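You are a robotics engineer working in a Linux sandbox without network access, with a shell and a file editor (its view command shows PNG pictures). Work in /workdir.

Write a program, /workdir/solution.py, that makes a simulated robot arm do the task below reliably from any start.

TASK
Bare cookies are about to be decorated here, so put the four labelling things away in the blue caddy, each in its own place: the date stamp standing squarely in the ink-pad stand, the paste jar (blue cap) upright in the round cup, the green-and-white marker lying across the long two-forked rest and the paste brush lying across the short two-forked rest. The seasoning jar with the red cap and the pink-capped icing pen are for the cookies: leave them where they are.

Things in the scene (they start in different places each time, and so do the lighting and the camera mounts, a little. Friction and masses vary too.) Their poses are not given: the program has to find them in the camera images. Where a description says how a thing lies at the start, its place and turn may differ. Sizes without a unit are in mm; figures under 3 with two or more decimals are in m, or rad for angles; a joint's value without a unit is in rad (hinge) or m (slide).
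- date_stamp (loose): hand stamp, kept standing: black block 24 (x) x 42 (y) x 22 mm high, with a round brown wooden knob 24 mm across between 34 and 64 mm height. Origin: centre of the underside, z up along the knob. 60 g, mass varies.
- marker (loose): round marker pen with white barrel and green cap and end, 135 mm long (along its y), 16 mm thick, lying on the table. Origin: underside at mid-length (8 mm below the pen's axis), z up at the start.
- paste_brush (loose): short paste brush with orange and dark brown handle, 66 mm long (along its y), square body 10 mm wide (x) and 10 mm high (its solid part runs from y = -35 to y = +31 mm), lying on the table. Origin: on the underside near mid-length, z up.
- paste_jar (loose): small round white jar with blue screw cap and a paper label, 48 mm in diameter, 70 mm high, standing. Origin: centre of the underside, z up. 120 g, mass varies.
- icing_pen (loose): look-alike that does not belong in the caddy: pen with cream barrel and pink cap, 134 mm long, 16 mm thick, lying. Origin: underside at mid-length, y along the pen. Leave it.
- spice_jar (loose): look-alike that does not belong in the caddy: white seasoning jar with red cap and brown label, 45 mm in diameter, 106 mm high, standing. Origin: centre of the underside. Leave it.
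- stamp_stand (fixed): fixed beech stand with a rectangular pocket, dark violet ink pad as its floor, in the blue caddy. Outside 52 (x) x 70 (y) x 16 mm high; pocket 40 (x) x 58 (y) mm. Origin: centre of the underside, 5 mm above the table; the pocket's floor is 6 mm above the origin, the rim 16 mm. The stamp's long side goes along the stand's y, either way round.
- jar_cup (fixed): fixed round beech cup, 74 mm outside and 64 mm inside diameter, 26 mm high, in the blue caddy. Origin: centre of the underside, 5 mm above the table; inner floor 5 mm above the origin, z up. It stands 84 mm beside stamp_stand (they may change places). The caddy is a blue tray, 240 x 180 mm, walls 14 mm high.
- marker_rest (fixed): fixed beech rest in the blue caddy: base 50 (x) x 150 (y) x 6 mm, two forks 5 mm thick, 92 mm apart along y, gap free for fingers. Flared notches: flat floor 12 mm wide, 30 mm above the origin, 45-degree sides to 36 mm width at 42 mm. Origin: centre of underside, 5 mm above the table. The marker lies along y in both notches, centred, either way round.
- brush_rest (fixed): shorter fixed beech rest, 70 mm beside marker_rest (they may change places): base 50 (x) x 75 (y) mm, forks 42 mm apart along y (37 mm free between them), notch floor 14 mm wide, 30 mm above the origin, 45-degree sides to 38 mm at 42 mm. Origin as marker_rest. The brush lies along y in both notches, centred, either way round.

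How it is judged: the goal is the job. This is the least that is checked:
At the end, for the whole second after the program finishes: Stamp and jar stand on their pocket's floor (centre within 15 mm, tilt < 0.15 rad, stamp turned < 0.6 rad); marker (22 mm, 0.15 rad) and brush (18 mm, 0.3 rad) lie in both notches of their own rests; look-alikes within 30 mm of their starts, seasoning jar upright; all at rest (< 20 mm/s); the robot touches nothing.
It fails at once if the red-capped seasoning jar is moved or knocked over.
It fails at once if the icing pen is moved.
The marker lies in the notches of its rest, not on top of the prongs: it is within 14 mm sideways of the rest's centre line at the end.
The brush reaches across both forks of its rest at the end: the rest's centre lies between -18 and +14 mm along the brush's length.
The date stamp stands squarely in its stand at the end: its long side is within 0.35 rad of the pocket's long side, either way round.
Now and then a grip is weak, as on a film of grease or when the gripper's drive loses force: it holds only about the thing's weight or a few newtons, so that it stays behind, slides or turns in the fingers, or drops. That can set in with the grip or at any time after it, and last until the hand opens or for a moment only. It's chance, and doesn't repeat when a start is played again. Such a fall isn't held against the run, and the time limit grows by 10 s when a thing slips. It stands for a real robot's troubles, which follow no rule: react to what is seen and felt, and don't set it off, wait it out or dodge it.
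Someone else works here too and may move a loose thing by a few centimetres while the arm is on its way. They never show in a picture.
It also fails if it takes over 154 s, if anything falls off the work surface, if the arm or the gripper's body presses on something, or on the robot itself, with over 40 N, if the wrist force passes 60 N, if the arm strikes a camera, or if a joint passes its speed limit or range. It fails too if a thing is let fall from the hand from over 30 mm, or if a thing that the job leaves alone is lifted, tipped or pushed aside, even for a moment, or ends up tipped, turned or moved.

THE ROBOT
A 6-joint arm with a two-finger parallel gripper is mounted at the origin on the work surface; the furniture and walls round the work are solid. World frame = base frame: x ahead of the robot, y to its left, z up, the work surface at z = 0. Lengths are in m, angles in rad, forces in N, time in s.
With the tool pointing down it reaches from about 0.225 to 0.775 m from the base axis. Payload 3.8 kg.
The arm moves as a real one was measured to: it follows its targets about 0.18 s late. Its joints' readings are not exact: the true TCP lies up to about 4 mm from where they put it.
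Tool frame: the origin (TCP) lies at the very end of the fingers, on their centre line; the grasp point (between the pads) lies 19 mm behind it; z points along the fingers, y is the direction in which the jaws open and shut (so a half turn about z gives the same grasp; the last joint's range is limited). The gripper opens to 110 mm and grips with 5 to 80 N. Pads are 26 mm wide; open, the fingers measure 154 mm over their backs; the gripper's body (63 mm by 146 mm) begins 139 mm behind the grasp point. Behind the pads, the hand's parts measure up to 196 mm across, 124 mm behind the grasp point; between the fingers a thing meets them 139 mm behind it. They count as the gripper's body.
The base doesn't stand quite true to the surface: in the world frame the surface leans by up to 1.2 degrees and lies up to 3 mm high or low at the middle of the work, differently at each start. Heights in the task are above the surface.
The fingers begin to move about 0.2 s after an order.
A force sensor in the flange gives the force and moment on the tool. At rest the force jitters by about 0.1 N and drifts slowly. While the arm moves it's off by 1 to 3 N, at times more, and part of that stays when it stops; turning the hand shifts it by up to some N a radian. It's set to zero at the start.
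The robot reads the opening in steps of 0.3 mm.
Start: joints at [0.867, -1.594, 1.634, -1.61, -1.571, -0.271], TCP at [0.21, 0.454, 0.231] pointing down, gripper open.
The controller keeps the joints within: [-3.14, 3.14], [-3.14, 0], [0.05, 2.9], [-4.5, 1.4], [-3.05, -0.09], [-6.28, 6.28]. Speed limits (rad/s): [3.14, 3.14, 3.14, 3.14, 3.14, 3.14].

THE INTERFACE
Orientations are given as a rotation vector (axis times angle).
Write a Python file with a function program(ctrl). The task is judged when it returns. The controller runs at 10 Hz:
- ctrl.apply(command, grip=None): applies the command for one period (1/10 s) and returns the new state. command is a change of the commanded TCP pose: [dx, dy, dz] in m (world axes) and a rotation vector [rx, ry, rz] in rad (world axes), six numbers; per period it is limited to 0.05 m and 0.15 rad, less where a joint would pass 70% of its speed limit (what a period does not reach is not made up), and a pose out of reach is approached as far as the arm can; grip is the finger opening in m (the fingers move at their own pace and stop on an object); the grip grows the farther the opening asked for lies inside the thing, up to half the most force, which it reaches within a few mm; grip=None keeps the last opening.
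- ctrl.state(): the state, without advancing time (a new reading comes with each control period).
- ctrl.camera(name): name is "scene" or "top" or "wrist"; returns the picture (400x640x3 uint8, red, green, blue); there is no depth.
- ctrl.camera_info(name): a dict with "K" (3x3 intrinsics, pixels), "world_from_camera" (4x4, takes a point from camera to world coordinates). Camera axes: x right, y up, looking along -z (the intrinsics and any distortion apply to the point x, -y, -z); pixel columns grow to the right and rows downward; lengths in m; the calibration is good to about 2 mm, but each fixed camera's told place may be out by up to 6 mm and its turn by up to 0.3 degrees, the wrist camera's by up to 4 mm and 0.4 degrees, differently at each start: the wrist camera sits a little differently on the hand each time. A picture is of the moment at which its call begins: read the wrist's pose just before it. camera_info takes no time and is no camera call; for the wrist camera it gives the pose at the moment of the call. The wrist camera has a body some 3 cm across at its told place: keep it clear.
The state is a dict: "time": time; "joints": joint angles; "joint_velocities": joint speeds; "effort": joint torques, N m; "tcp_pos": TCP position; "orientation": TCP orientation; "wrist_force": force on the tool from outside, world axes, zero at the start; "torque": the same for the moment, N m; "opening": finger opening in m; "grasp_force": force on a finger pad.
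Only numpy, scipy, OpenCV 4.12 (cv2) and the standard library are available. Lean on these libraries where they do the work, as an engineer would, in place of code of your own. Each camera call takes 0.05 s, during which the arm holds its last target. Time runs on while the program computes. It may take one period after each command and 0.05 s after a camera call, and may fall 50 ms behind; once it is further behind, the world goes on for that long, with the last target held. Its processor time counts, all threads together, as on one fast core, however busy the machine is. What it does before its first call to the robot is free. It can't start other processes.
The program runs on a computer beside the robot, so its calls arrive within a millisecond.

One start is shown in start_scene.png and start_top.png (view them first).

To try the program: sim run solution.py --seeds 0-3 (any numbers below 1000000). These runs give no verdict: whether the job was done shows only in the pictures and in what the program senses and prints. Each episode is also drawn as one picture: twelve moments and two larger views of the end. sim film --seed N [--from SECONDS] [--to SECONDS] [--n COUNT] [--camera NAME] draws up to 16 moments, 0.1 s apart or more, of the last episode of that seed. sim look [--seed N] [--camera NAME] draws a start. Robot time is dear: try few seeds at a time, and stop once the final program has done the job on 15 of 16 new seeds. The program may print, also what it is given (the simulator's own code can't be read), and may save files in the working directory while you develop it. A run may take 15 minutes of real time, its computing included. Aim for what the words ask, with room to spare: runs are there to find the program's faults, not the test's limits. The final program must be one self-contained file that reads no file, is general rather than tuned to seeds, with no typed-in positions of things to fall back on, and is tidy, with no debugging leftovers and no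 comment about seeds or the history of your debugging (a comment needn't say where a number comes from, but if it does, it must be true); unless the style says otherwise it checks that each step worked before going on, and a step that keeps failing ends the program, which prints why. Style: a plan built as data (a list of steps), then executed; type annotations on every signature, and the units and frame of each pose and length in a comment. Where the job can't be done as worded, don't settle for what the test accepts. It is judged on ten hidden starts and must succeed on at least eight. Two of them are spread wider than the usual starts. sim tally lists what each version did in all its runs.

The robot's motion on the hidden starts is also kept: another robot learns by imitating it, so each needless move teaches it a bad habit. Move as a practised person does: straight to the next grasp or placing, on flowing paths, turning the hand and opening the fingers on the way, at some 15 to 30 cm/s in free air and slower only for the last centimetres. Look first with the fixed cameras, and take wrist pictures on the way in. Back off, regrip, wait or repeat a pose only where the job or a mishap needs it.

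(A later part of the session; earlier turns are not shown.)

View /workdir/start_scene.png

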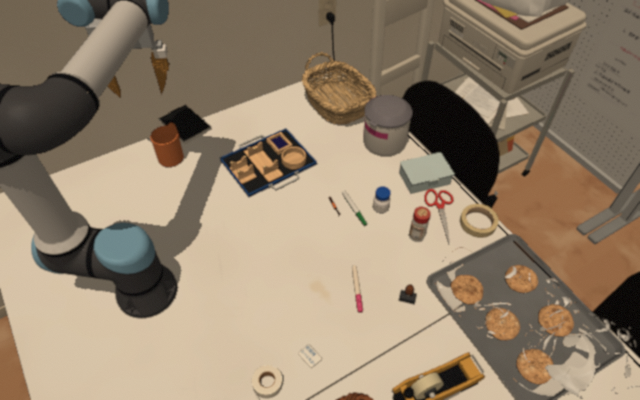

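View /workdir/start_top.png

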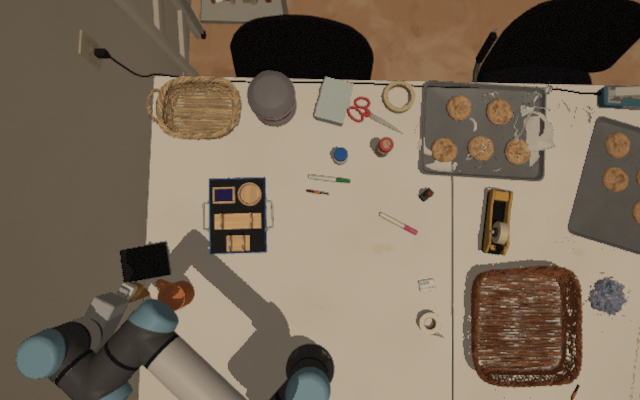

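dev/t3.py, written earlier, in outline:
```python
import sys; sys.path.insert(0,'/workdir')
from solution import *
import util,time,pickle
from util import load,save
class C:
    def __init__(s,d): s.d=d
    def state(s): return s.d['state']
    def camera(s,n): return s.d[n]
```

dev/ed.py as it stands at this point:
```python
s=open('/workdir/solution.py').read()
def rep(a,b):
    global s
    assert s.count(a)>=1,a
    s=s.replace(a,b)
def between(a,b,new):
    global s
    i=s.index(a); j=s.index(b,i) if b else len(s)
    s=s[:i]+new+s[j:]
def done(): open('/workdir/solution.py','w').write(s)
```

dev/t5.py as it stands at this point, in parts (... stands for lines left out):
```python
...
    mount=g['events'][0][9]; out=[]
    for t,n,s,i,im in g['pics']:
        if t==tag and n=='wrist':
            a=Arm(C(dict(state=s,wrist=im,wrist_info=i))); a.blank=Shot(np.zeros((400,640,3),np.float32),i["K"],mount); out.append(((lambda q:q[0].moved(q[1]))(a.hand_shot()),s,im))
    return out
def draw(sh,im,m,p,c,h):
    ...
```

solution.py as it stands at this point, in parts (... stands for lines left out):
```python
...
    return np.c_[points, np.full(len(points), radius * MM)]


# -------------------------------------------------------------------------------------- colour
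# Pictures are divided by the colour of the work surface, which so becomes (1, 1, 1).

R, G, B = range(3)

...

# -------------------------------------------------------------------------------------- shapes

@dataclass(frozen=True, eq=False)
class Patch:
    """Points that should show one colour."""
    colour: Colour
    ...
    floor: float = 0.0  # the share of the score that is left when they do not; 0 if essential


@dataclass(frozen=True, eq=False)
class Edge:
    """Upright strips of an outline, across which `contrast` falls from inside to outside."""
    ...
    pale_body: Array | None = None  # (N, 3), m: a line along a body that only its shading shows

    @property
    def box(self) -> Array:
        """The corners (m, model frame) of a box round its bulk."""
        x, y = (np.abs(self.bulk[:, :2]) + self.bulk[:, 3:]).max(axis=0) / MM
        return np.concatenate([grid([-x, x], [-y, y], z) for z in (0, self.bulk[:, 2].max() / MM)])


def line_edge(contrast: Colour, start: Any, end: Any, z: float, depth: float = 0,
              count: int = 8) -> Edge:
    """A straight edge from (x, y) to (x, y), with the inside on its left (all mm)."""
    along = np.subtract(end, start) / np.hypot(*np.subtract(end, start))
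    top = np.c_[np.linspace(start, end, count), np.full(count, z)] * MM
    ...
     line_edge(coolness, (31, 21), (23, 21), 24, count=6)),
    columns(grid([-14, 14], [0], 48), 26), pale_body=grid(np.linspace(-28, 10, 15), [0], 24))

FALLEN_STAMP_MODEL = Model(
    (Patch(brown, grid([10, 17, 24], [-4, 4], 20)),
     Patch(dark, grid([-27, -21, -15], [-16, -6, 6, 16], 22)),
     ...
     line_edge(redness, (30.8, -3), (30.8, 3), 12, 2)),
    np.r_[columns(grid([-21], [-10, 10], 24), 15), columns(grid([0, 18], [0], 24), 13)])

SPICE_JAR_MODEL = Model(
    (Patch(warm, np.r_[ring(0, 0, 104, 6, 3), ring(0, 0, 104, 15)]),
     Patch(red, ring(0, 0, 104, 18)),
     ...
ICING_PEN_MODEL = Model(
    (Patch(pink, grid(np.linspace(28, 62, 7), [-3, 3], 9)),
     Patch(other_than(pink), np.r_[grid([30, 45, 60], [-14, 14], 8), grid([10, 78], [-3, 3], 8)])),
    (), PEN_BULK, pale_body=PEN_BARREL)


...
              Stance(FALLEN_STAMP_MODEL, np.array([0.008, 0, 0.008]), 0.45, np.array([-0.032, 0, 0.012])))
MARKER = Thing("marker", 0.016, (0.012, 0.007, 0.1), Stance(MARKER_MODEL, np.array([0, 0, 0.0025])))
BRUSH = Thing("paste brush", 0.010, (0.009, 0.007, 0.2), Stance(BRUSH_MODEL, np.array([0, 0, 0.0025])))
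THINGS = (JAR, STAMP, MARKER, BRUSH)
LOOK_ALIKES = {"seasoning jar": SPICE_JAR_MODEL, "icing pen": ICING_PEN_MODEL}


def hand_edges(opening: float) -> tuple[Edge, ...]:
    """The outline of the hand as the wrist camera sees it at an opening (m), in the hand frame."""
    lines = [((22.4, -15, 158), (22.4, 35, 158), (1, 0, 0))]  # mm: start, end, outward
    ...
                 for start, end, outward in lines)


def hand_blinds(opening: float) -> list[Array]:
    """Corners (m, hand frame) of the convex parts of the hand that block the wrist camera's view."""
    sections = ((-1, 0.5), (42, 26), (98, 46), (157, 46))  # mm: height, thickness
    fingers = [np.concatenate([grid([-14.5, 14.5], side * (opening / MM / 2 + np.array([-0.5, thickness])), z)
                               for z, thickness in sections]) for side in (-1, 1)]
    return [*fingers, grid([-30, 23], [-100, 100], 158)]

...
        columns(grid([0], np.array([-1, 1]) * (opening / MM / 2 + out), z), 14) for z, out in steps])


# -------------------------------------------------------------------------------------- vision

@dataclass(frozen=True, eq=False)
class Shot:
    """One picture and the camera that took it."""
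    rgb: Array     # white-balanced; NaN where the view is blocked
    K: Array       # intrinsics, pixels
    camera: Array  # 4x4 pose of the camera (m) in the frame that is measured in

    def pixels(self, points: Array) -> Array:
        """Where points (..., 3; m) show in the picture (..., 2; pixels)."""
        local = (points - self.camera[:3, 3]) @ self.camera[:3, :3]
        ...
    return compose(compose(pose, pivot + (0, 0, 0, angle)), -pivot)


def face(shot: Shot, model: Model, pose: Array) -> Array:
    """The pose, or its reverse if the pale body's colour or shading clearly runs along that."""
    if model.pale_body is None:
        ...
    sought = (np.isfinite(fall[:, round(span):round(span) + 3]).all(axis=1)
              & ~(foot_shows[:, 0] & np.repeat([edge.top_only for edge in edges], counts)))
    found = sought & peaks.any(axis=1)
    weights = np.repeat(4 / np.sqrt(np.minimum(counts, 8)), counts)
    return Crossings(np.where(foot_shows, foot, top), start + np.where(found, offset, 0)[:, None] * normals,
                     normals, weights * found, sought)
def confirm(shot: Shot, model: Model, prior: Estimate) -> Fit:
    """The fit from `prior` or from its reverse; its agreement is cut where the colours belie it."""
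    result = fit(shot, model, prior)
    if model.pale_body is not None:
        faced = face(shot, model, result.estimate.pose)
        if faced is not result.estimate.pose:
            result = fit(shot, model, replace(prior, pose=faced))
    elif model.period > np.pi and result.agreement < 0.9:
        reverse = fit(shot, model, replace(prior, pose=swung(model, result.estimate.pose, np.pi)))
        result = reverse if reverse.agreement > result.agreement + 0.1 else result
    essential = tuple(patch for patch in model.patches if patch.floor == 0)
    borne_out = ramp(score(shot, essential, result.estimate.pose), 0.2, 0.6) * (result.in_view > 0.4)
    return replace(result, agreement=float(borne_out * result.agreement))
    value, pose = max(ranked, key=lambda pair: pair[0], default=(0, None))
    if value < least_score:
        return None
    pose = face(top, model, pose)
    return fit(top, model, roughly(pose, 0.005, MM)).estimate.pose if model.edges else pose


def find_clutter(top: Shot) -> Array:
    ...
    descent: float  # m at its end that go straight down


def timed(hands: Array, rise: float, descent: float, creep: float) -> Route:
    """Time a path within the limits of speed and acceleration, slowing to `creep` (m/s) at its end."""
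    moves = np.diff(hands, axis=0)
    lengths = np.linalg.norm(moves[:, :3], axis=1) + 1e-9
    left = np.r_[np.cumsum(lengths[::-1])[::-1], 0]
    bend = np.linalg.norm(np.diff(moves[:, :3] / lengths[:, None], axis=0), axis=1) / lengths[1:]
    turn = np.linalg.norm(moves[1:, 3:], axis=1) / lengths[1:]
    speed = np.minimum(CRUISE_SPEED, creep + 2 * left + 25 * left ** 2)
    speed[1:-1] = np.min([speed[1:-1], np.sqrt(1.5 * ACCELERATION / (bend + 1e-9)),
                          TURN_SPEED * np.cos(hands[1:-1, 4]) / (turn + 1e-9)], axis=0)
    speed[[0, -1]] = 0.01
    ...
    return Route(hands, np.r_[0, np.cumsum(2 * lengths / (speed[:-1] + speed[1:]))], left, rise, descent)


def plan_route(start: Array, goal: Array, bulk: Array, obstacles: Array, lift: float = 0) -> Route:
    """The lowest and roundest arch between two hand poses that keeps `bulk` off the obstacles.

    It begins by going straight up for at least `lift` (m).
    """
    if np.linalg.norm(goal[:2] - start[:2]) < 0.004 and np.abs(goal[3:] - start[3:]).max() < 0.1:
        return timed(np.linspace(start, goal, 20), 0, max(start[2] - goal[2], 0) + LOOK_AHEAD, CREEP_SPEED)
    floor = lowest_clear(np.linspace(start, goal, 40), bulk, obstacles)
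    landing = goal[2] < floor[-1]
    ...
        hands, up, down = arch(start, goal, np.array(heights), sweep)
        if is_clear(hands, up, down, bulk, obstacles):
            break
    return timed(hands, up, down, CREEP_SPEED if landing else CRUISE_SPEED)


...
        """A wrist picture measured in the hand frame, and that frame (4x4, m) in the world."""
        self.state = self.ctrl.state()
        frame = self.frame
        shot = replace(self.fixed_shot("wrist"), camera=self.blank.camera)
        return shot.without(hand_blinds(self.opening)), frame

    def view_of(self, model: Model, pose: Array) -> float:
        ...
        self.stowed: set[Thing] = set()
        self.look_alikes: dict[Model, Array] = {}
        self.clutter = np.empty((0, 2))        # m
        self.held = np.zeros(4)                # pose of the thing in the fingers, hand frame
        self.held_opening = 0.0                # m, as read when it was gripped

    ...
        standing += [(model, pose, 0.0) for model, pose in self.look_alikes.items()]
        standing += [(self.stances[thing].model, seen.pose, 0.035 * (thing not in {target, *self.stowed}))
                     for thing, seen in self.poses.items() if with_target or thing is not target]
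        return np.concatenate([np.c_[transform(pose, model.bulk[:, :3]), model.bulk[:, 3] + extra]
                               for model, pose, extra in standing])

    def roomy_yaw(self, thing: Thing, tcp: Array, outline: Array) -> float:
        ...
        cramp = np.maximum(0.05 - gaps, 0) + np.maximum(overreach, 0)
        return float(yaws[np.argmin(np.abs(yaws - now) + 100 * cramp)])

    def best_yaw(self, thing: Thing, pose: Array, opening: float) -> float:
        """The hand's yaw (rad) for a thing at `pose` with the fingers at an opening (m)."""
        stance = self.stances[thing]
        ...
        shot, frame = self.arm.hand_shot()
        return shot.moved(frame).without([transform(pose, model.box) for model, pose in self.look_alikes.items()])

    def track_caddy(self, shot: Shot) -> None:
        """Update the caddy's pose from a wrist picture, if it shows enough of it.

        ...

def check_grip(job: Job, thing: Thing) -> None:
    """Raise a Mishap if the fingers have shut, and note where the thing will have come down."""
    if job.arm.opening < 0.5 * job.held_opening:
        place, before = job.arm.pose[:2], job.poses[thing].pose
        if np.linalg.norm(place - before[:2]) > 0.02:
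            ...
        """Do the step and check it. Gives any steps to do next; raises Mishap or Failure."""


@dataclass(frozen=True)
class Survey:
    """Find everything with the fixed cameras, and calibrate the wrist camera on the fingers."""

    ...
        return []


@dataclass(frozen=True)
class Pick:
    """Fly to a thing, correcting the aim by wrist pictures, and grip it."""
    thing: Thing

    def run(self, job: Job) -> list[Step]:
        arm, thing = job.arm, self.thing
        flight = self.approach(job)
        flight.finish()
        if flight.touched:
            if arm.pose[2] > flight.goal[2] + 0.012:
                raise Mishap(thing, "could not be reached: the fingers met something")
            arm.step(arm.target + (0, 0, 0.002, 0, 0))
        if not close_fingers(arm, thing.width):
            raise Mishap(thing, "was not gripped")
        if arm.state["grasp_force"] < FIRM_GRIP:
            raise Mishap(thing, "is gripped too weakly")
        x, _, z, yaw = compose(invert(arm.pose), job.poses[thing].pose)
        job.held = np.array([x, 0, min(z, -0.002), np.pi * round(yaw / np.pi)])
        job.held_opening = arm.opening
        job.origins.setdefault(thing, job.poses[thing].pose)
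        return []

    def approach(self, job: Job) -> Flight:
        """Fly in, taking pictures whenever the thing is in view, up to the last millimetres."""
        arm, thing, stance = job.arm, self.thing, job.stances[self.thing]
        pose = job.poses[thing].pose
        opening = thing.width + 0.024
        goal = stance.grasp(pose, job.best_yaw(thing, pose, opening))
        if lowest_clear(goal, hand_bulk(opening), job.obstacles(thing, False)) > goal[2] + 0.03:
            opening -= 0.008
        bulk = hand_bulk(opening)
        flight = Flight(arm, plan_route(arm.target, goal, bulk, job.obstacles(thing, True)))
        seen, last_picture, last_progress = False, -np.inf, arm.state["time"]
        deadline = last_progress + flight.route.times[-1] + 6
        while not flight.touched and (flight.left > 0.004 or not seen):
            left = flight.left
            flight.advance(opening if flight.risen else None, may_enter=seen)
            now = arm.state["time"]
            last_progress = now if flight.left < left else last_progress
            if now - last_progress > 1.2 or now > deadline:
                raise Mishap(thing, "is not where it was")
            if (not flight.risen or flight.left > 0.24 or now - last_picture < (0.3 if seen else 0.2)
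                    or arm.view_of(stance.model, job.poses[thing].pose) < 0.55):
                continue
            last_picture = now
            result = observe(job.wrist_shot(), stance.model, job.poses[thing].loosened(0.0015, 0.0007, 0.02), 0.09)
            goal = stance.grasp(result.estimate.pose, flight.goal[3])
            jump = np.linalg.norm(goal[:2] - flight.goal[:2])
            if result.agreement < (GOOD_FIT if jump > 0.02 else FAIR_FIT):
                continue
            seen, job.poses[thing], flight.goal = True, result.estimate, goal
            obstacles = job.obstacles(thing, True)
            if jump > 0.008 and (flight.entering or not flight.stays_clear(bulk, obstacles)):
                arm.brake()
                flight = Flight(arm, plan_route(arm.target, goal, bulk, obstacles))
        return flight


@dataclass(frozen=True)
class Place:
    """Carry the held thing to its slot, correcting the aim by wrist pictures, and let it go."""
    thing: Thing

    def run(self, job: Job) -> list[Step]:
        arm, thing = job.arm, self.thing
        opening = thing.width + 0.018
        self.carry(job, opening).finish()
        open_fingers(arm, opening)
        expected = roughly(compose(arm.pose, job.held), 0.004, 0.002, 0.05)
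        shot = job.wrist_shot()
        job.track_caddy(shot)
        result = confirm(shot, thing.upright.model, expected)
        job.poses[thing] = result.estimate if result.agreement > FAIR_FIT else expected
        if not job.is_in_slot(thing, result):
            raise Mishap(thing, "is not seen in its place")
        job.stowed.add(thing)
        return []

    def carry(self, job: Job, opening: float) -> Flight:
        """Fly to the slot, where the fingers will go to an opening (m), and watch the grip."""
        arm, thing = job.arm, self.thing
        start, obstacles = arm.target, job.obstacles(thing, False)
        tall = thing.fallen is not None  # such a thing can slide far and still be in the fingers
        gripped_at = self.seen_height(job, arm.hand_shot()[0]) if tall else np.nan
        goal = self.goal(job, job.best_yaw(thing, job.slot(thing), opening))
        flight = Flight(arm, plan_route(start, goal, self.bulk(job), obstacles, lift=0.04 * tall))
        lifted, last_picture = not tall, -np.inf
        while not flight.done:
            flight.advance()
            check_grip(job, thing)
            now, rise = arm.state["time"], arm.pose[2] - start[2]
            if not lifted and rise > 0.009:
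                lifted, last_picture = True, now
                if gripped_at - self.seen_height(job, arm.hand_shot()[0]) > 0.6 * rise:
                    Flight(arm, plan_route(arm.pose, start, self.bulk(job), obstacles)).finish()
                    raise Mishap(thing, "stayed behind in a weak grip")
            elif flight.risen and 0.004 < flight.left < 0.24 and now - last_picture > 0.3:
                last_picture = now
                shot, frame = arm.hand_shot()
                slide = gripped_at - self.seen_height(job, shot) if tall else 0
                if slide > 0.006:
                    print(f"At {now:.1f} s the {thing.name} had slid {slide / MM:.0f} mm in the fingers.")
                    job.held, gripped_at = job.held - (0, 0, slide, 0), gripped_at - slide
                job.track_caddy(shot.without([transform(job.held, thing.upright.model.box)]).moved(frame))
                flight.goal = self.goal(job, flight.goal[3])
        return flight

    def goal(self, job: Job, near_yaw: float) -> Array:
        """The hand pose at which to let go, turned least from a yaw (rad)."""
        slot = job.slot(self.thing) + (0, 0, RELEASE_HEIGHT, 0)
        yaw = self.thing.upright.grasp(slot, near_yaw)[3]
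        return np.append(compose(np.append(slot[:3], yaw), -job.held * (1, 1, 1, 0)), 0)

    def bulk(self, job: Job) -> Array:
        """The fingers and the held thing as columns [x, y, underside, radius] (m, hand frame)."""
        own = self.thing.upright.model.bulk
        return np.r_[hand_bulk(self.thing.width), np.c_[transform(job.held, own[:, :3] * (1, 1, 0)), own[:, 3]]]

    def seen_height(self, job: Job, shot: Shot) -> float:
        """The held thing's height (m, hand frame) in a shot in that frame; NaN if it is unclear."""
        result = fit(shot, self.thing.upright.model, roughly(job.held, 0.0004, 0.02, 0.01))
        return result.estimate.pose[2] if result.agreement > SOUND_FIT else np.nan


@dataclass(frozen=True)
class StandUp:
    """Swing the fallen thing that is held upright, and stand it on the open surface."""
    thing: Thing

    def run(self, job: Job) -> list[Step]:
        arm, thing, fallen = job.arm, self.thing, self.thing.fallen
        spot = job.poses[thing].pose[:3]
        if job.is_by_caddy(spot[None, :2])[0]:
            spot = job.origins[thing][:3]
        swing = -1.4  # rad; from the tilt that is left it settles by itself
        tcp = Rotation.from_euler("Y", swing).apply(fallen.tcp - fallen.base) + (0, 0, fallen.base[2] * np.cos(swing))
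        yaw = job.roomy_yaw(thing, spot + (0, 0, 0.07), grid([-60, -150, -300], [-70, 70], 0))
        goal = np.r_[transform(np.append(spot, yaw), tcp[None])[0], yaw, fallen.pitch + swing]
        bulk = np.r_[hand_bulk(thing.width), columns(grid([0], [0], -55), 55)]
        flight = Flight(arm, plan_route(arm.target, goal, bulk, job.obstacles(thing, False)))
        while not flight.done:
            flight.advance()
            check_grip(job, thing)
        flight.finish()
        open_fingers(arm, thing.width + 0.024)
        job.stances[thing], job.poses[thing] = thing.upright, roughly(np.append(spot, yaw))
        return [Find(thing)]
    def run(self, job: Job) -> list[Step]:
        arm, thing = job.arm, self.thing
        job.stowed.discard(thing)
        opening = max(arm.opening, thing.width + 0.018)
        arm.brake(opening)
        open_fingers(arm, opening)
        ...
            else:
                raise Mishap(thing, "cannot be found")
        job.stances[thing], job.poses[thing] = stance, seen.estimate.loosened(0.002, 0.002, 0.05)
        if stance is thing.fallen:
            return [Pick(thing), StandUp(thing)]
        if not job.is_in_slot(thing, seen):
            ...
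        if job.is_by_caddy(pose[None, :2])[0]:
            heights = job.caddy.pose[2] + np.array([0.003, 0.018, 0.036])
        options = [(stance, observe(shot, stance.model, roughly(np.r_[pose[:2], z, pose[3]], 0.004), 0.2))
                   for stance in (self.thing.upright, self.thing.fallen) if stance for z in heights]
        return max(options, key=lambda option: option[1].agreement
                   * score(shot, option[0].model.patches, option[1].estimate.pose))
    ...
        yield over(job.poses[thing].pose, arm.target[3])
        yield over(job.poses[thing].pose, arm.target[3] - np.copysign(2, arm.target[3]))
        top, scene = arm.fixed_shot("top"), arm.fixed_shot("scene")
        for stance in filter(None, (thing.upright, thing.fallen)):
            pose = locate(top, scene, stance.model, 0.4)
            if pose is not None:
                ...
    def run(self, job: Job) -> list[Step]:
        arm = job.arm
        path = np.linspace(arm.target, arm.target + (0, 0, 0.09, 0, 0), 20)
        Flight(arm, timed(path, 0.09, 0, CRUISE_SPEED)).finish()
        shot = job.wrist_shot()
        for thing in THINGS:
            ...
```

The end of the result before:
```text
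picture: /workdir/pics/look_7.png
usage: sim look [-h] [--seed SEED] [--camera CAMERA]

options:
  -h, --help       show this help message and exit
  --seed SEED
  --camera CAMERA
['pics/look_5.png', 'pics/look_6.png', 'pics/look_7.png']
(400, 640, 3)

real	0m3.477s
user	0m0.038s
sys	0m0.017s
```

```bash
cd /workdir && mkdir -p data/looks && for s in $(seq 500 619); do f=$(sim look --seed $s --camera top | sed 's/picture: //'); mv $f data/looks/$s.png; done; cd dev; cat > t24.py <<'E'
from t3 import *
import glob
K=load(0)['top_info']['K']; Ts=np.array([load(k)['top_info']['world_from_camera'] for k in range(20)]); print(Ts[:,:3,3].std(0)*1e3)
T=Ts.mean(0); T[:3,:3]=Rotation.from_matrix(Ts[:,:3,:3]).mean().as_matrix()
M=dict(jar=(JAR_MODEL,0,24),stamp=(STAMP_MODEL,9,12),marker=(MARKER_MODEL,60,8),brush=(BRUSH_MODEL,28,5),spice=(SPICE_JAR_MODEL,0,22.5),icing=(ICING_PEN_MODEL,60,8))
out={}
for f in sorted(glob.glob('../data/looks/*.png')):
    sh=Shot(white_balance(cv2.imread(f)[...,::-1].copy()),K,T); P={}
    for n,(m,h,r) in M.items():
        c=search(sh,m,WORK_MIDDLE,WORK_REACH)
        if not c: print(f,n,'none'); continue
        v,p=c[0]; p=face(sh,m,p); P[n]=fit(sh,m,roughly(p,.005,MM)).estimate.pose if m.edges else p
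        if v<.6: print(f,n,'%.2f'%v,p*1e3)
    out[int(f[-7:-4])]=P
pickle.dump(out,open('../data/looks.pkl','wb'))
names=list(M)
for i,a in enumerate(names):
  for b in names[i+1:]:
    G=[]
    for s,P in out.items():
        A,B=(transform(P[n],grid(np.linspace(-1,1,21)*M[n][1],[0],0))[:,:2] for n in (a,b))
        G.append((round(np.linalg.norm(A[:,None]-B,axis=2).min()*1e3-M[a][2]-M[b][2]),s))
    print(a,b,sorted(G)[:7])
for n in names: X=np.array([P[n][:2] for P in out.values()]); print(n,X.min(0)*1e3,X.max(0)*1e3,np.hypot(*X.T).max().round(3))
E
python3 t24.py
```

```text
[19.9 13.6 14.2]
../data/looks/535.png jar 0.29 [662.5 -55.    0.    0. ]
jar stamp [(32, 580), (34, 534), (35, 568), (36, 510), (46, 590), (50, 574), (52, 595)]
jar marker [(27, 503), (31, 617), (38, 534), (38, 557), (43, 522), (45, 582), (46, 553)]
jar brush [(31, 529), (39, 564), (40, 516), (41, 530), (43, 597), (45, 616), (49, 545)]
jar spice [(38, 562), (43, 535), (45, 539), (68, 500), (76, 568), (76, 570), (76, 609)]
jar icing [(23, 528), (26, 547), (28, 531), (28, 607), (31, 572), (34, 517), (40, 576)]
stamp marker [(31, 504), (31, 532), (36, 580), (37, 606), (39, 524), (42, 520), (49, 533)]
stamp brush [(32, 618), (35, 513), (41, 541), (47, 554), (51, 615), (55, 508), (56, 576)]
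stamp spice [(38, 516), (45, 504), (49, 594), (52, 551), (58, 526), (60, 619), (66, 572)]
stamp icing [(-10, 597), (4, 612), (33, 578), (36, 581), (39, 600), (42, 539), (44, 598)]
marker brush [(30, 604), (31, 568), (38, 537), (39, 595), (41, 557), (48, 509), (48, 584)]
marker spice [(28, 502), (28, 566), (44, 531), (51, 618), (53, 540), (57, 599), (61, 515)]
marker icing [(12, 500), (17, 612), (21, 545), (30, 583), (32, 525), (32, 547), (37, 512)]
brush spice [(33, 588), (46, 573), (50, 511), (50, 561), (51, 554), (53, 501), (61, 562)]
brush icing [(10, 587), (19, 614), (29, 609), (31, 600), (33, 528), (34, 511), (34, 514)]
spice icing [(42, 589), (48, 577), (51, 563), (52, 613), (62, 586), (68, 612), (77, 572)]
jar [ 512.1 -299.2] [732.9 165.2] 0.744
stamp [ 348.3 -394.5] [626.5 178.8] 0.66
marker [ 345.  -448.1] [657.4 141.9] 0.675
brush [ 348.  -408.4] [656. 158.] 0.677
spice [ 574. -280.] [710.5 176. ] 0.743
icing [ 332.5 -445. ] [668.2 190.3] 0.684
```

```bash
cd /workdir/dev && cat > t25.py <<'E'
from t3 import *
out=pickle.load(open('../data/looks.pkl','rb'))
K=load(0)['top_info']['K']; Ts=np.array([load(k)['top_info']['world_from_camera'] for k in range(20)])
T=Ts.mean(0); T[:3,:3]=Rotation.from_matrix(Ts[:,:3,:3]).mean().as_matrix()
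rows=[]
for s,P in out.items():
    for n,th in (('stamp',STAMP),('marker',MARKER),('brush',BRUSH)):
        g=th.upright.grasp(P[n],0); op=th.width+.016
        for o,h,r,half in (('spice',.106,.0225,0),('icing',.016,.008,60),('jar',.07,.024,0)):
            if o=='jar': continue
            if h<g[2]: continue
            t=np.interp(h-g[2],[0,.042,.098],[0,.023,.043])
            Q=transform(g,grid(np.linspace(-13,13,5),np.linspace(-1,1,41)*(op/2+t)/MM,0))[:,:2]
            O=transform(P[o],grid(np.linspace(-half,half,25),[0],0))[:,:2]
            rel=compose(invert(g),P[o])
            rows.append((round((np.linalg.norm(Q[:,None]-O,axis=2).min()-r)*1e3),s,n,o,(rel[:2]*1e3).round()))
rows.sort(key=lambda r:r[0])
for r in rows[:22]: print(r)
I=[]
for s in [597,612,500,587,614,545,535,502,566,588,516,531]:
    im=cv2.imread(f'../data/looks/{s}.png'); sh=Shot(None,K,T); im=cv2.resize(im,None,fx=3,fy=3,interpolation=cv2.INTER_CUBIC)
    for n in ('icing','marker'):
        a=(3*sh.pixels(transform(out[s][n],grid([-67],[0],8)))[0]+1).astype(int); cv2.circle(im,tuple(a),3,(255,0,0),-1)
    o=im[380:780,750:1400].copy(); cv2.putText(o,str(s),(5,25),0,.9,(0,0,255),2); I.append(o)
cv2.imwrite('../m.png',np.vstack([np.hstack(I[i:i+3]) for i in range(0,12,3)]))
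E
python3 t25.py
```

View /workdir/m.png

```text
(-20, 566, 'marker', 'spice', array([ -3., -58.]))
(-12, 588, 'brush', 'spice', array([23., 60.]))
(-7, 597, 'stamp', 'icing', array([27., 53.]))
(-6, 516, 'stamp', 'spice', array([26., 70.]))
(-5, 587, 'brush', 'icing', array([ 44., -22.]))
(-4, 612, 'stamp', 'icing', array([ 38., -10.]))
(-1, 561, 'brush', 'spice', array([13., 77.]))
(2, 573, 'brush', 'spice', array([-31., -73.]))
(3, 551, 'stamp', 'spice', array([18., 86.]))
(9, 554, 'brush', 'spice', array([-35., -78.]))
(11, 526, 'stamp', 'spice', array([25., 91.]))
(14, 609, 'brush', 'icing', array([-16., 100.]))
(18, 528, 'brush', 'icing', array([-37.,  84.]))
(18, 572, 'stamp', 'spice', array([ -19., -101.]))
(19, 578, 'brush', 'spice', array([ 37., -90.]))
(21, 520, 'brush', 'icing', array([-41., -46.]))
(22, 562, 'brush', 'spice', array([46., 86.]))
(23, 538, 'marker', 'spice', array([-22., 104.]))
(24, 578, 'stamp', 'icing', array([ 71., -41.]))
(25, 528, 'marker', 'icing', array([-63., -72.]))
(25, 576, 'brush', 'spice', array([  -9., -104.]))
(25, 600, 'brush', 'icing', array([-9., 82.]))
```

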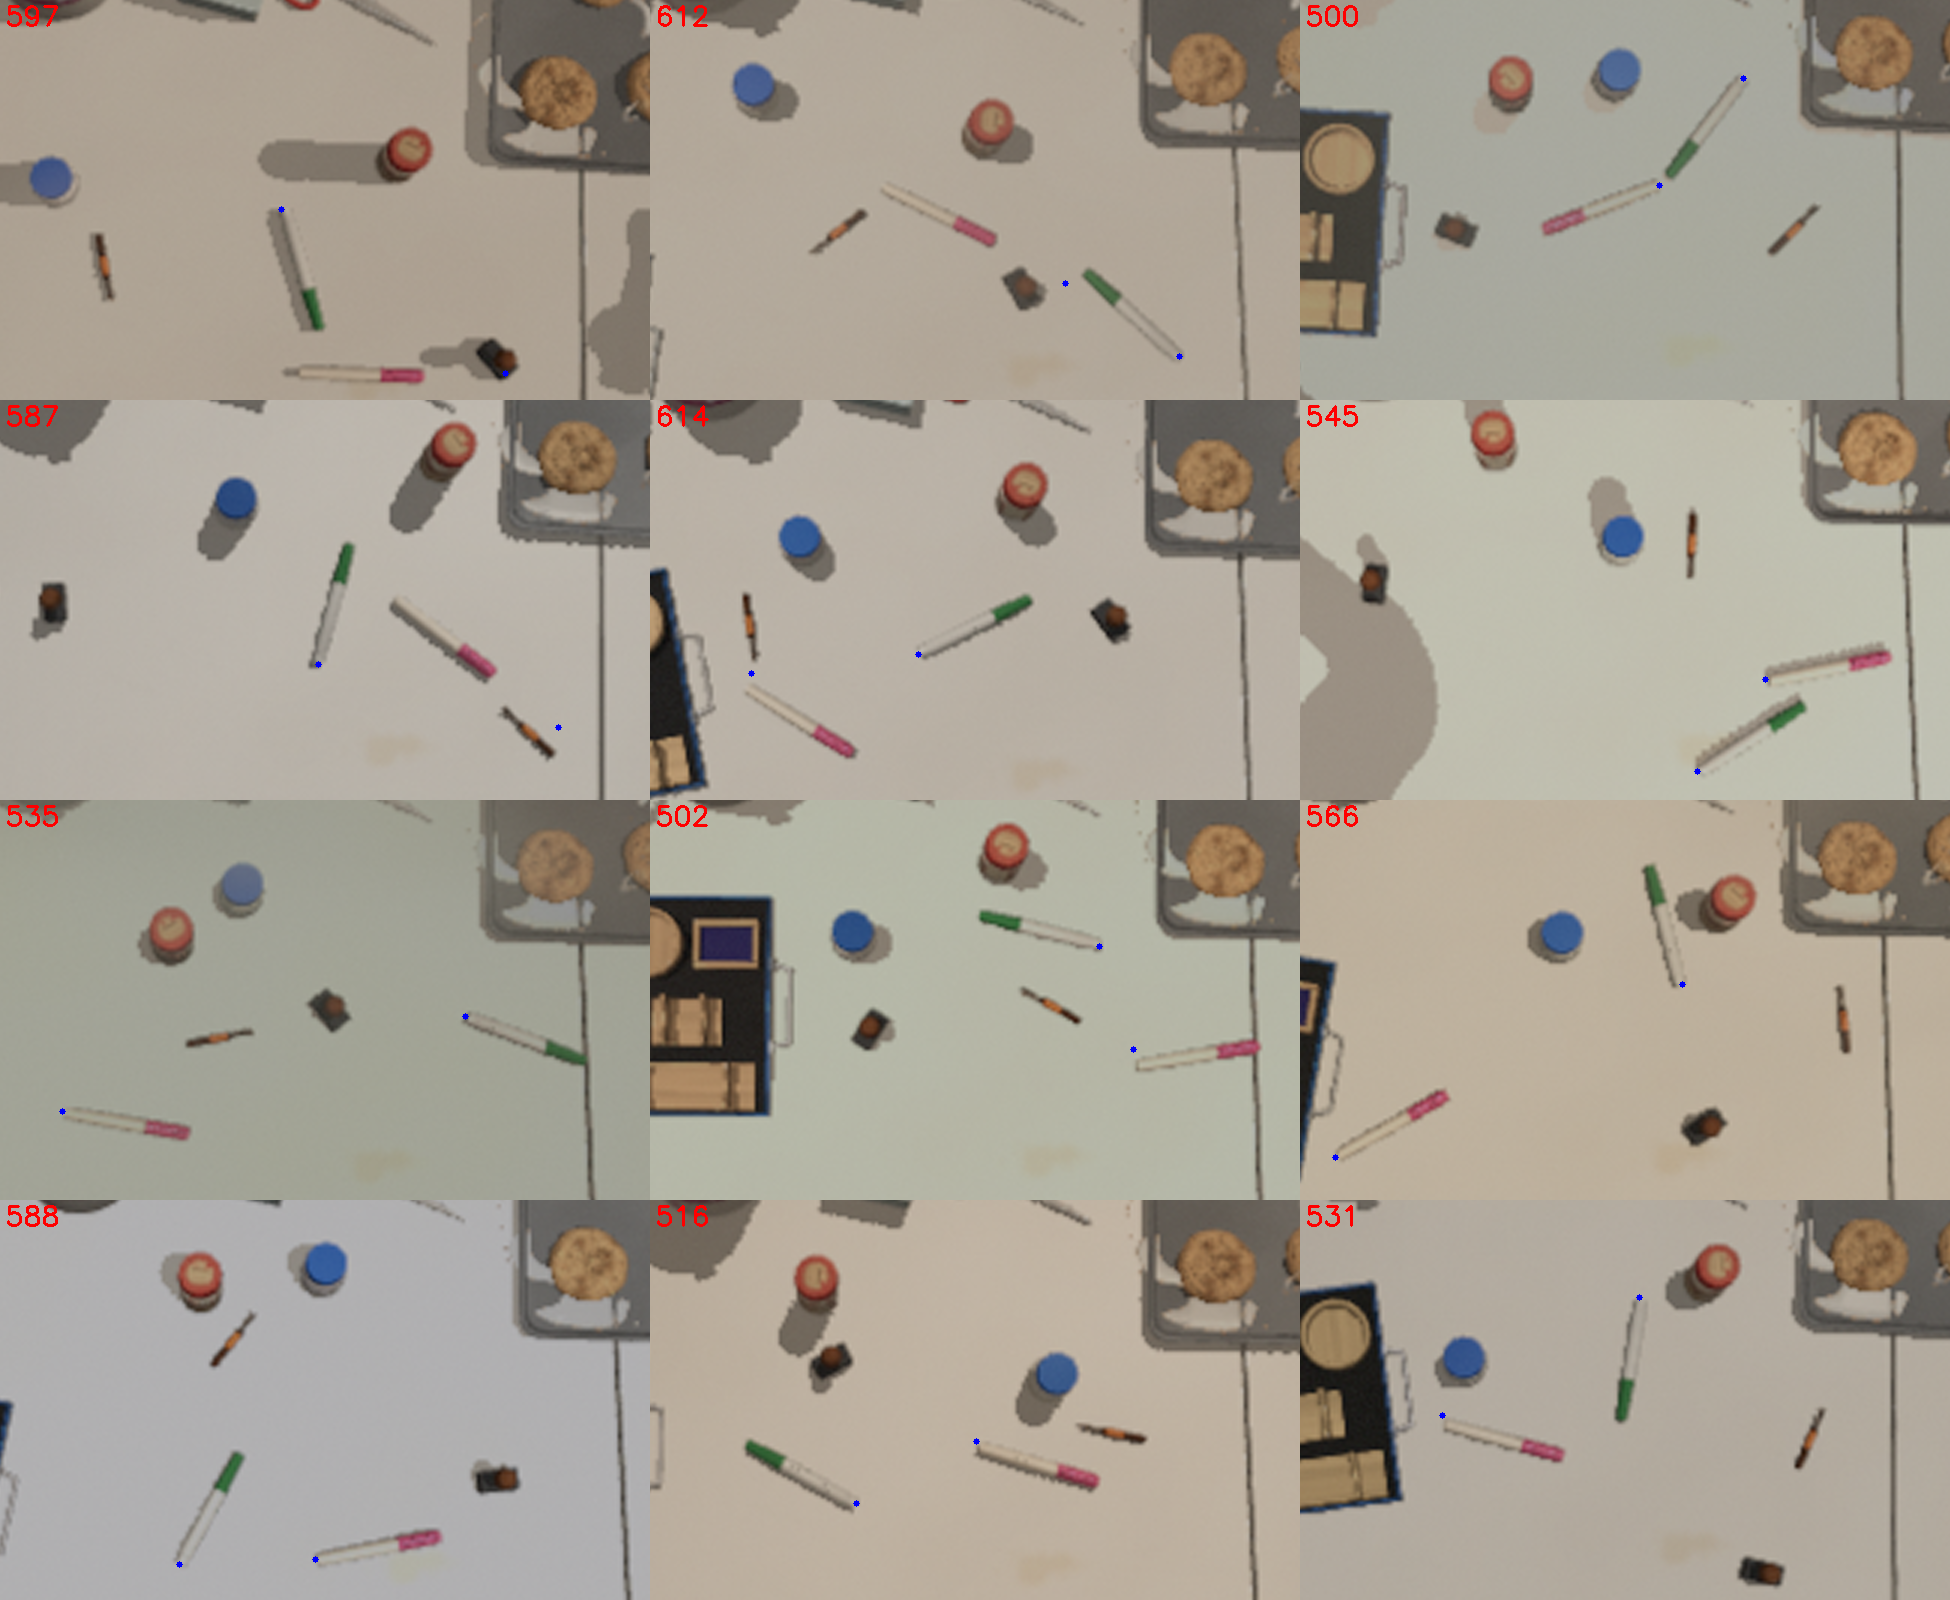

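```bash
cd /workdir/dev && cp ../solution.py sol_v9.py && cat > e23.py <<'E'
from ed import *
# ---- shapes
between('''
    @property
    def box(self)''','''

def line_edge''','')
rep('''

# -------------------------------------------------------------------------------------- colour''','''

def box_round(points: Array, margin: float) -> Array:
    """The corners (m) of a box from z = 0 up to the points (m), with a margin (m) at its sides."""
    xs, ys, zs = np.c_[points.min(axis=0) - margin, points.max(axis=0) + margin]
    return np.array([(x, y, z) for x in xs for y in ys for z in (0, zs[1] - margin)])


def turned(yaw: float, near: float, period: float) -> float:
    """The yaw that is as good as `yaw` and nearest to `near` (rad); any is if the period is 0."""
    return near + (wrap(yaw - near, period) if period else 0)


# -------------------------------------------------------------------------------------- colour''')
between('FALLEN_STAMP_MODEL = Model(','SPICE_JAR_MODEL = Model(','''FALLEN_STAMP_MODELS = tuple(Model(  # on the block's broad side and on its narrow side
    (Patch(brown, grid([10, 17, 24], [-4, 4], 20)),
     Patch(dark, grid([-27, -21, -15], np.array([-0.4, -0.15, 0.15, 0.4]) * width, height)),
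     Patch(other_than(brown), grid([-27, -17], [-8, 8], height)),
     Patch(bare, grid([8, 17, 26], [-21, 21], 6), 0.5)),
    (*box_edges(blackness, middle, 0, 20.4, width, height, height - 3),
     line_edge(redness, (12, -10.8), (22, -10.8), 11),
     line_edge(redness, (22, 10.8), (12, 10.8), 11),
     line_edge(redness, (30.8, -3), (30.8, 3), 12, 2)),
    np.r_[columns(grid([-21], [-10, 10], height + 3), 15), columns(grid([0, 18], [0], 24), 13)])
    for middle, width, height in ((-20.7, 40, 21), (-19, 23, 40)))

''')
rep('''    (), PEN_BULK, pale_body=PEN_BARREL)''','''    (), PEN_BULK + (0, 0, 0, 5 * MM), pale_body=PEN_BARREL)''')
between('''@dataclass(frozen=True, eq=False)
class Stance:''','''THINGS = (JAR''','''@dataclass(frozen=True, eq=False)
class Grip:
    """One way of gripping a thing."""
    width: float                     # m between the jaws
    tcp: tuple[float, float, float]  # m, model frame
    turn: float = 0.0                # rad: the hand's yaw, model frame
    pitch: float = 0.0               # rad, of the hand
    period: float = np.pi            # rad of yaw after which it is as good; 0 if any yaw will do

    def hand(self, pose: Array, near_yaw: float) -> Array:
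        """The hand pose for a thing at a world pose, turned least from a yaw (rad)."""
        yaw = turned(pose[3] + self.turn, near_yaw, self.period)
        return np.r_[transform(pose, np.array([self.tcp]))[0], yaw, self.pitch]


@dataclass(frozen=True, eq=False)
class Stance:
    """A way in which a thing may rest."""
    model: Model
    grips: tuple[Grip, ...]    # the first is the usual one; the others are for cramped places
    base: Array | None = None  # m, model frame: the middle of the underside, if it has fallen over


@dataclass(frozen=True, eq=False)
class Thing:
    """A thing to put away."""
    name: str
    tolerance: tuple[float, float, float]  # m along, m across and rad that it may be off its slot
    upright: Stance                        # as it is at the start and in its slot
    fallen: tuple[Stance, ...] = ()        # only tall things can fall over

    def __repr__(self) -> str:
        return self.name


JAR = Thing(
    "paste jar", (0.010, 0.010, np.pi),
    Stance(JAR_MODEL, (Grip(0.048, (0, 0, 0.030), period=0),)),
    (Stance(FALLEN_JAR_MODEL, (Grip(0.048, (0, 0, 0.013), pitch=0.45, period=2 * np.pi),),
            np.array([-0.035, 0, 0.024])),))
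STAMP = Thing(
    "date stamp", (0.008, 0.008, 0.22),
    Stance(STAMP_MODEL, (Grip(0.024, (0, 0, 0.015)), Grip(0.042, (0, 0, 0.013), np.pi / 2))),
    tuple(Stance(model, (Grip(0.024, (0.010, 0, 0.008), pitch=0.45, period=2 * np.pi),),
                 np.array([-0.032, 0, 0.012])) for model in FALLEN_STAMP_MODELS))
MARKER = Thing(  # gripped clear of both forks; by its tail only with the cap in the camera's view
    "marker", (0.012, 0.007, 0.1),
    Stance(MARKER_MODEL, tuple(Grip(0.016, (x, 0, 0.0025), period=np.pi if x >= 0 else 2 * np.pi)
                               for x in (0, 0.026, -0.026, -0.066, 0.066))))
BRUSH = Thing(
    "paste brush", (0.009, 0.007, 0.2),
    Stance(BRUSH_MODEL, (Grip(0.010, (0, 0, 0.0025)), Grip(0.066, (0, 0, 0.0025), np.pi / 2))))
''')
rep('''def hand_blinds(opening: float) -> list[Array]:
    """Corners (m, hand frame) of the convex parts of the hand that block the wrist camera's view."""
    sections = ((-1, 0.5), (42, 26), (98, 46), (157, 46))  # mm: height, thickness
''','''def hand_blinds(opening: float) -> list[Array]:
    """Corners (m, hand frame) of the convex parts of the hand that block the wrist camera's view."""
''')
rep('for z, thickness in sections])','for z, thickness in FINGER_SECTIONS])')
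rep('''def hand_edges(''','''FINGER_SECTIONS = np.array([(-1, 0.5), (42, 26), (98, 46), (157, 46)])  # mm: height, thickness


def hand_edges(''')
rep('''

# -------------------------------------------------------------------------------------- vision''','''

def finger_gap(hand: Array, opening: float, obstacles: Array) -> float:
    """The least gap (m) between the fingers, at a hand pose and an opening (m), and columns (m, world)."""
    x, y, top = transform(invert(hand), obstacles[:, :3]).T
    back = opening / 2 + np.interp(top, *FINGER_SECTIONS.T * MM)
    gaps = np.hypot(np.maximum(np.abs(x) - 0.014, 0), np.maximum(np.abs(y) - back, 0)) - obstacles[:, 3]
    return float(gaps[top > 0].min(initial=np.inf))


# -------------------------------------------------------------------------------------- vision''')
# ---- vision
rep('''    camera: Array  # 4x4 pose of the camera (m) in the frame that is measured in
''','''    camera: Array  # 4x4 pose of the camera (m) in the frame that is measured in
    doubt: float = 1.0  # how many times less its edges count, for being blurred by motion
''')
rep('weights = np.repeat(4 / np.sqrt(np.minimum(counts, 8)), counts)','weights = np.repeat(4 / np.sqrt(np.minimum(counts, 8)), counts) / shot.doubt')
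between('def face(shot','''@dataclass(frozen=True, eq=False)
class Crossings''','''def shading(shot: Shot, model: Model, poses: Array) -> Array:
    """How much light and shade runs along the model's pale body at each of the poses (N, 4)."""
    across = grid([0], np.linspace(-2, 2, 19) * model.bulk[:, 3].max() / MM, 0)
    points = (model.pale_body[:, None] + across).reshape(-1, 3)
    shade = lightness(shot.colours(shot.pixels(transform(poses, points))))
    slopes = np.nan_to_num(np.diff(np.log(shade + 0.05).reshape(len(poses), -1, len(across))))
    return np.abs(np.median(slopes, axis=1)).sum(axis=1)


def is_reversed(shot: Shot, model: Model, pose: Array) -> bool:
    """Whether the pale body's colour or shading clearly runs the other way than at `pose`."""
    poses = np.array([swung(model, pose, way + angle) for way in (0, np.pi) for angle in (0, -0.06, 0.06)])
    ahead, behind = score(shot, model.patches, poses[[0, 3]])
    if min(ahead, behind) < 0.5 * max(ahead, behind):
        return bool(behind > ahead)
    ahead, behind = shading(shot, model, poses).reshape(2, 3).max(axis=1)
    body = shot.colours(shot.pixels(transform(pose, model.pale_body)))
    return bool(behind > 2.5 * ahead + 0.1 and np.isfinite(body).mean() > 0.6)


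''')
between('''    if model.pale_body is not None:
        faced = face''','''    essential =''','''    reverse = replace(prior, pose=swung(model, result.estimate.pose, np.pi))
    if model.pale_body is not None:
        if is_reversed(shot, model, result.estimate.pose):
            result = fit(shot, model, reverse)
    elif model.period > np.pi and result.agreement < 0.9:
        other = fit(shot, model, reverse)
        result = other if other.agreement > result.agreement + 0.1 else result
''')
rep('''    pose = face(top, model, pose)
    return fit(top, model, roughly(pose, 0.005, MM)).estimate.pose if model.edges else pose
''','''    if model.pale_body is not None:
        poses = np.array([swung(model, pose, way + angle)
                          for way in (0, np.pi) for angle in np.linspace(-0.24, 0.24, 17)])
        return poses[np.argmax(shading(top, model, poses) + shading(scene, model, poses))]
    return fit(top, model, roughly(pose, 0.005, MM)).estimate.pose if model.edges else pose
''')
# ---- routes
rep('''def timed(hands: Array, rise: float, descent: float, creep: float) -> Route:
    """Time a path within the limits of speed and acceleration, slowing to `creep` (m/s) at its end."""''',
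'''def timed(hands: Array, rise: float, descent: float, creep: float | None) -> Route:
    """Time a path within the limits of speed and acceleration.

    If it lands, it slows to CREEP_SPEED at `creep` (m) before its end.
    """''')
rep('''    speed = np.minimum(CRUISE_SPEED, creep + 2 * left + 25 * left ** 2)
''','''    room = left + np.inf if creep is None else np.maximum(left - creep, 0)
    speed = np.minimum(CRUISE_SPEED, CREEP_SPEED + 2 * room + 25 * room ** 2)
''')
rep('''obstacles: Array, lift: float = 0) -> Route:''','''obstacles: Array,
               lift: float = 0, creep: float = 0) -> Route:''')
rep('''    It begins by going straight up for at least `lift` (m).''','''    It begins by going straight up for at least `lift` (m); a landing creeps its last `creep` (m).''')
rep('LOOK_AHEAD, CREEP_SPEED)','LOOK_AHEAD, creep)')
rep('CREEP_SPEED if landing else CRUISE_SPEED)','creep if landing else None)')
rep('timed(path, 0.09, 0, CRUISE_SPEED)','timed(path, 0.09, 0, None)')
# ---- arm
rep('''        shot = replace(self.fixed_shot("wrist"), camera=self.blank.camera)
''','''        smear = np.linalg.norm((self.target - self.pose) * (1, 1, 0.3, 0.1, 0.3))  # m; it grows with speed
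        shot = replace(self.fixed_shot("wrist"), camera=self.blank.camera, doubt=1 + smear / 0.008)
''')
# ---- job
rep('''        self.held = np.zeros(4) ''','''        self.grip = JAR.upright.grips[0]       # the one in use
        self.held = np.zeros(4) ''')
between('    def best_yaw(self','    def track_caddy','''    def roomy_grip(self, thing: Thing, present: Grip | None) -> Grip:
        """The first grip that keeps well off the look-alikes, or else the roomiest; `present` if it will do."""
        keep_off = np.concatenate([placed(model.bulk, pose) for model, pose in self.look_alikes.items()])

        def merit(grip: Grip) -> tuple[float, bool]:
            gap = finger_gap(grip.hand(self.poses[thing].pose, 0), grip.width + 0.024, keep_off)
            return min(gap + 0.007 * (grip is present), 0.008), grip is present

        return max(self.stances[thing].grips, key=merit)

    def best_yaw(self, thing: Thing, grip: Grip, pose: Array, opening: float) -> float:
        """The hand's yaw (rad) for a thing at a world pose, with the fingers at an opening (m)."""
        hand = grip.hand(pose, self.arm.target[3])
        if grip.period:
            return hand[3] - grip.period * np.sign(hand[3]) * (abs(hand[3]) > MAX_YAW)
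        return self.roomy_yaw(thing, hand[:3], grid([0], np.array([-1, 1]) * (opening / MM / 2 + 30), 0))

    def wrist_shot(self) -> Shot:
        """A wrist picture measured in the world frame, with the look-alikes' colours blanked out."""
        shot, frame = self.arm.hand_shot()
        return shot.moved(frame).without([transform(pose, box_round(model.patches[0].points, 0.012))
                                          for model, pose in self.look_alikes.items()])

''')
rep('''        return np.concatenate([np.c_[transform(pose, model.bulk[:, :3]), model.bulk[:, 3] + extra]
                               for model, pose, extra in standing])''','''        return np.concatenate([placed(model.bulk, pose) + (0, 0, 0, extra) for model, pose, extra in standing])''')
rep('''def box_round(''','''def placed(bulk: Array, pose: Array) -> Array:
    """Columns (m) given in the frame `pose`, in its parent frame."""
    return np.c_[transform(pose, bulk[:, :3]), bulk[:, 3]]


def box_round(''')
rep('''    if job.arm.opening < 0.5 * job.held_opening:''','''    if job.arm.opening < 0.5 * job.held_opening and job.arm.state["grasp_force"] < 2:''')
# ---- pick
between('''        arm, thing = job.arm, self.thing
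        flight = self.approach(job)''','''@dataclass(frozen=True)
class Place:''','''        arm, thing = job.arm, self.thing
        flight = self.approach(job)
        flight.finish()
        if flight.touched:
            if arm.pose[2] > flight.goal[2] + 0.012 + self.creep(job):
                raise Mishap(thing, "could not be reached: the fingers met something")
            arm.step(arm.target + (0, 0, 0.002, 0, 0))
        if not close_fingers(arm, job.grip.width):
            raise Mishap(thing, "was not gripped")
        if arm.state["grasp_force"] < FIRM_GRIP:
            raise Mishap(thing, "is gripped too weakly")
        x, _, z, yaw = compose(invert(arm.pose), job.poses[thing].pose)
        job.held = np.array([x, 0, np.clip(z, -2 * job.grip.tcp[2], -0.002), turned(-job.grip.turn, yaw, np.pi)])
        job.held_opening = arm.opening
        job.origins.setdefault(thing, job.poses[thing].pose)
        return []

    def creep(self, job: Job) -> float:
        """How far (m) to feel the way down: what has fallen into the caddy may lie at any height."""
        return 0.03 * (self.thing in job.origins and job.is_by_caddy(job.poses[self.thing].pose[None, :2])[0])

    def set_out(self, job: Job) -> tuple[Flight, float]:
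        """The flight to where the thing is thought to be, and the opening (m) to arrive with."""
        thing, pose, opening = self.thing, job.poses[self.thing].pose, job.grip.width + 0.024
        goal = job.grip.hand(pose, job.best_yaw(thing, job.grip, pose, opening))
        if finger_gap(goal, opening, job.obstacles(thing, False)) < SIDE_MARGIN:
            opening -= 0.008
        route = plan_route(job.arm.target, goal, hand_bulk(opening), job.obstacles(thing, True),
                           creep=self.creep(job))
        return Flight(job.arm, route), opening

    def approach(self, job: Job) -> Flight:
        """Fly in, taking pictures whenever the thing is in view, up to the last millimetres."""
        arm, thing, model = job.arm, self.thing, job.stances[self.thing].model
        job.grip = job.roomy_grip(thing, None)
        flight, opening = self.set_out(job)
        seen, last_picture, last_progress = False, -np.inf, arm.state["time"]
        deadline = last_progress + flight.route.times[-1] + 8
        while not flight.touched and (flight.left > 0.004 or not seen):
            left = flight.left
            flight.advance(opening if flight.risen else None, may_enter=seen)
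            now, expected = arm.state["time"], job.poses[thing]
            last_progress = now if flight.left < left else last_progress
            if now - last_progress > 1.2 or now > deadline:
                raise Mishap(thing, "is not where it was")
            if (not flight.risen or flight.left > 0.24 or now - last_picture < (0.3 if seen else 0.2)
                    or arm.view_of(model, expected.pose) < 0.55):
                continue
            last_picture = now
            result = observe(job.wrist_shot(), model, expected.loosened(0.0015, 0.0007, 0.02), 0.09)
            elsewhere = np.linalg.norm(result.estimate.pose[:2] - expected.pose[:2]) > 0.02
            if result.agreement < (GOOD_FIT if seen or elsewhere else FAIR_FIT):
                continue
            seen, job.poses[thing] = True, result.estimate
            grip = job.roomy_grip(thing, job.grip)
            goal = grip.hand(result.estimate.pose, flight.goal[3])
            jump, flight.goal = np.linalg.norm(goal[:2] - flight.goal[:2]), goal
            if grip is not job.grip or jump > 0.008 and (
                    flight.entering or not flight.stays_clear(hand_bulk(opening), job.obstacles(thing, True))):
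                job.grip = grip
                arm.brake()
                flight, opening = self.set_out(job)
        return flight


''')
rep("turned(-job.grip.turn, yaw, np.pi)","turned(job.grip.turn, yaw, np.pi)")
# ---- place
rep('''        opening = thing.width + 0.018
        self.carry''','''        opening = job.grip.width + 0.014
        self.carry''')
rep('tall = thing.fallen is not None ','tall = bool(thing.fallen) ')
rep('''        goal = self.goal(job, job.best_yaw(thing, job.slot(thing), opening))
''','''        either_way = replace(job.grip, period=min(job.grip.period, np.pi))
        goal = self.goal(job, job.best_yaw(thing, either_way, job.slot(thing), opening))
''')
rep('''        yaw = self.thing.upright.grasp(slot, near_yaw)[3]
''','''        yaw = turned(slot[3] + job.grip.turn, near_yaw, min(job.grip.period, np.pi))
''')
rep('''                job.track_caddy(shot.without([transform(job.held, thing.upright.model.box)]).moved(frame))
''','''                own = thing.upright.model.bulk
                box = transform(job.held, box_round(own[:, :3], own[:, 3].max()))
                job.track_caddy(shot.without([box]).moved(frame))
''')
rep('''        own = self.thing.upright.model.bulk
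        return np.r_[hand_bulk(self.thing.width), np.c_[transform(job.held, own[:, :3] * (1, 1, 0)), own[:, 3]]]''',
'''        return np.r_[hand_bulk(job.grip.width), placed(self.thing.upright.model.bulk * (1, 1, 0, 1), job.held)]''')
# ---- stand up, find
rep('arm, thing, fallen = job.arm, self.thing, self.thing.fallen','arm, thing, grip, base = job.arm, self.thing, job.grip, job.stances[self.thing].base')
rep('apply(fallen.tcp - fallen.base) + (0, 0, fallen.base[2] * np.cos(swing))','apply(grip.tcp - base) + (0, 0, base[2] * np.cos(swing))')
rep('fallen.pitch + swing','grip.pitch + swing')
rep('np.r_[hand_bulk(thing.width), columns','np.r_[hand_bulk(grip.width), columns')
rep('goal, bulk, job.obstacles(thing, False)))\n        while','goal, bulk, job.obstacles(thing, False), creep=0.01))\n        while')
rep('open_fingers(arm, thing.width + 0.024)','open_fingers(arm, grip.width + 0.024)')
rep('max(arm.opening, thing.width + 0.018)','max(arm.opening, job.grip.width + 0.016)')
rep('if stance is thing.fallen:','if stance in thing.fallen:')
rep('(self.thing.upright, self.thing.fallen) if stance for z','(self.thing.upright, *self.thing.fallen) for z')
rep('filter(None, (thing.upright, thing.fallen))','(thing.upright, *thing.fallen)')
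done()
E
python3 e23.py; grep -n "\.width\|\.grasp(\|face(" ../solution.py
python3 - <<'E'
s=open('t5.py').read()
s=s.replace("a.blank=Shot(","a.target[:3]=g['pics'][0][2]['tcp_pos']+sum(x[1][:3] for x in g['steps'] if x[3]['time']<=s['time']+1e-3); a.target[3]+=2*sum([x[1][5] for x in g['steps'] if x[3]['time']<=s['time']+1e-3][-1:]); a.blank=Shot(")
open('t5.py','w').write(s)
E
cat > t26.py <<'E'
import sys; sys.argv=['x']
from t5 import *
src=open('t15.py').read(); exec(src[src.index('def plane'):src.index('G=[')])
np.set_printoptions(precision=1)
G=[(n,L(n)) for n in ['c_0030','c_4721','c_7928','c_8257','c_9286','c_9502','e_1284','e_1891','e_2260','f_9391']]
for th in THINGS:
  for mode in (0,1):
    Z=[]
    for n,g in G:
        tag='Pick '+th.name; e=[e for e in g['events'] if e[0]==tag][0]; z=plane(g)(e[4][th.name])[0] if n[0]=='c' else 0; est=roughly(e[4][th.name]*(1,1,0,1)); m=th.upright.model; seen=False
        for sh,s,im in shots(g,tag):
            if s['time']>e[2]: continue
            r=observe(sh if mode else replace(sh,doubt=1),m,est.loosened(.0015,.0007,.02),.09)
            if r.agreement>(.68 if seen else .4): est=r.estimate; seen=True
        Z.append((est.pose[2]-z)*1e3)
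    print(th,mode,np.array(Z),'%.1f %.1f'%(np.mean(Z[:6]),np.std(Z[:6])))
E
python3 t26.py
```

```text
1089:            gap = finger_gap(grip.hand(self.poses[thing].pose, 0), grip.width + 0.024, keep_off)
1193:        if not close_fingers(arm, job.grip.width):
1209:        thing, pose, opening = self.thing, job.poses[self.thing].pose, job.grip.width + 0.024
1258:        opening = job.grip.width + 0.014
1311:        return np.r_[hand_bulk(job.grip.width), placed(self.thing.upright.model.bulk * (1, 1, 0, 1), job.held)]
1333:        bulk = np.r_[hand_bulk(grip.width), columns(grid([0], [0], -55), 55)]
1339:        open_fingers(arm, grip.width + 0.024)
1352:        opening = max(arm.opening, job.grip.width + 0.016)
paste jar 0 [ 0.4 -1.3 -1.7 -0.7 -1.2  2.5  1.7 -1.7  2.8  0.2] -0.3 1.4
paste jar 1 [ 1.1 -1.  -1.6 -0.5 -1.1  2.3  1.6 -1.9  2.9  0.3] -0.1 1.4
date stamp 0 [-1.3 -0.6 -0.2 -0.7  0.9 -0.3  4.8  1.7  1.4 -5.8] -0.4 0.7
date stamp 1 [-0.7  0.2  0.4  0.7  1.   1.8  4.7  1.8  2.7 -4. ] 0.6 0.8
marker 0 [ -0.9   0.4   0.4   0.8  -0.3  -0.3   8.8  -6.9   0.5 -19.8] -0.0 0.6
marker 1 [-0.6  1.3  0.9  1.2 -0.4  0.7  8.9 -6.2  1.6 -6. ] 0.5 0.8
paste brush 0 [ 0.9 -0.5 -0.3 -0.6  0.9  0.2  7.  -3.7  1.6 -4.2] 0.1 0.6
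paste brush 1 [ 1.  -0.5 -0.2 -0.6  0.9  0.2  6.4 -3.5  1.9 -3.7] 0.1 0.6
```

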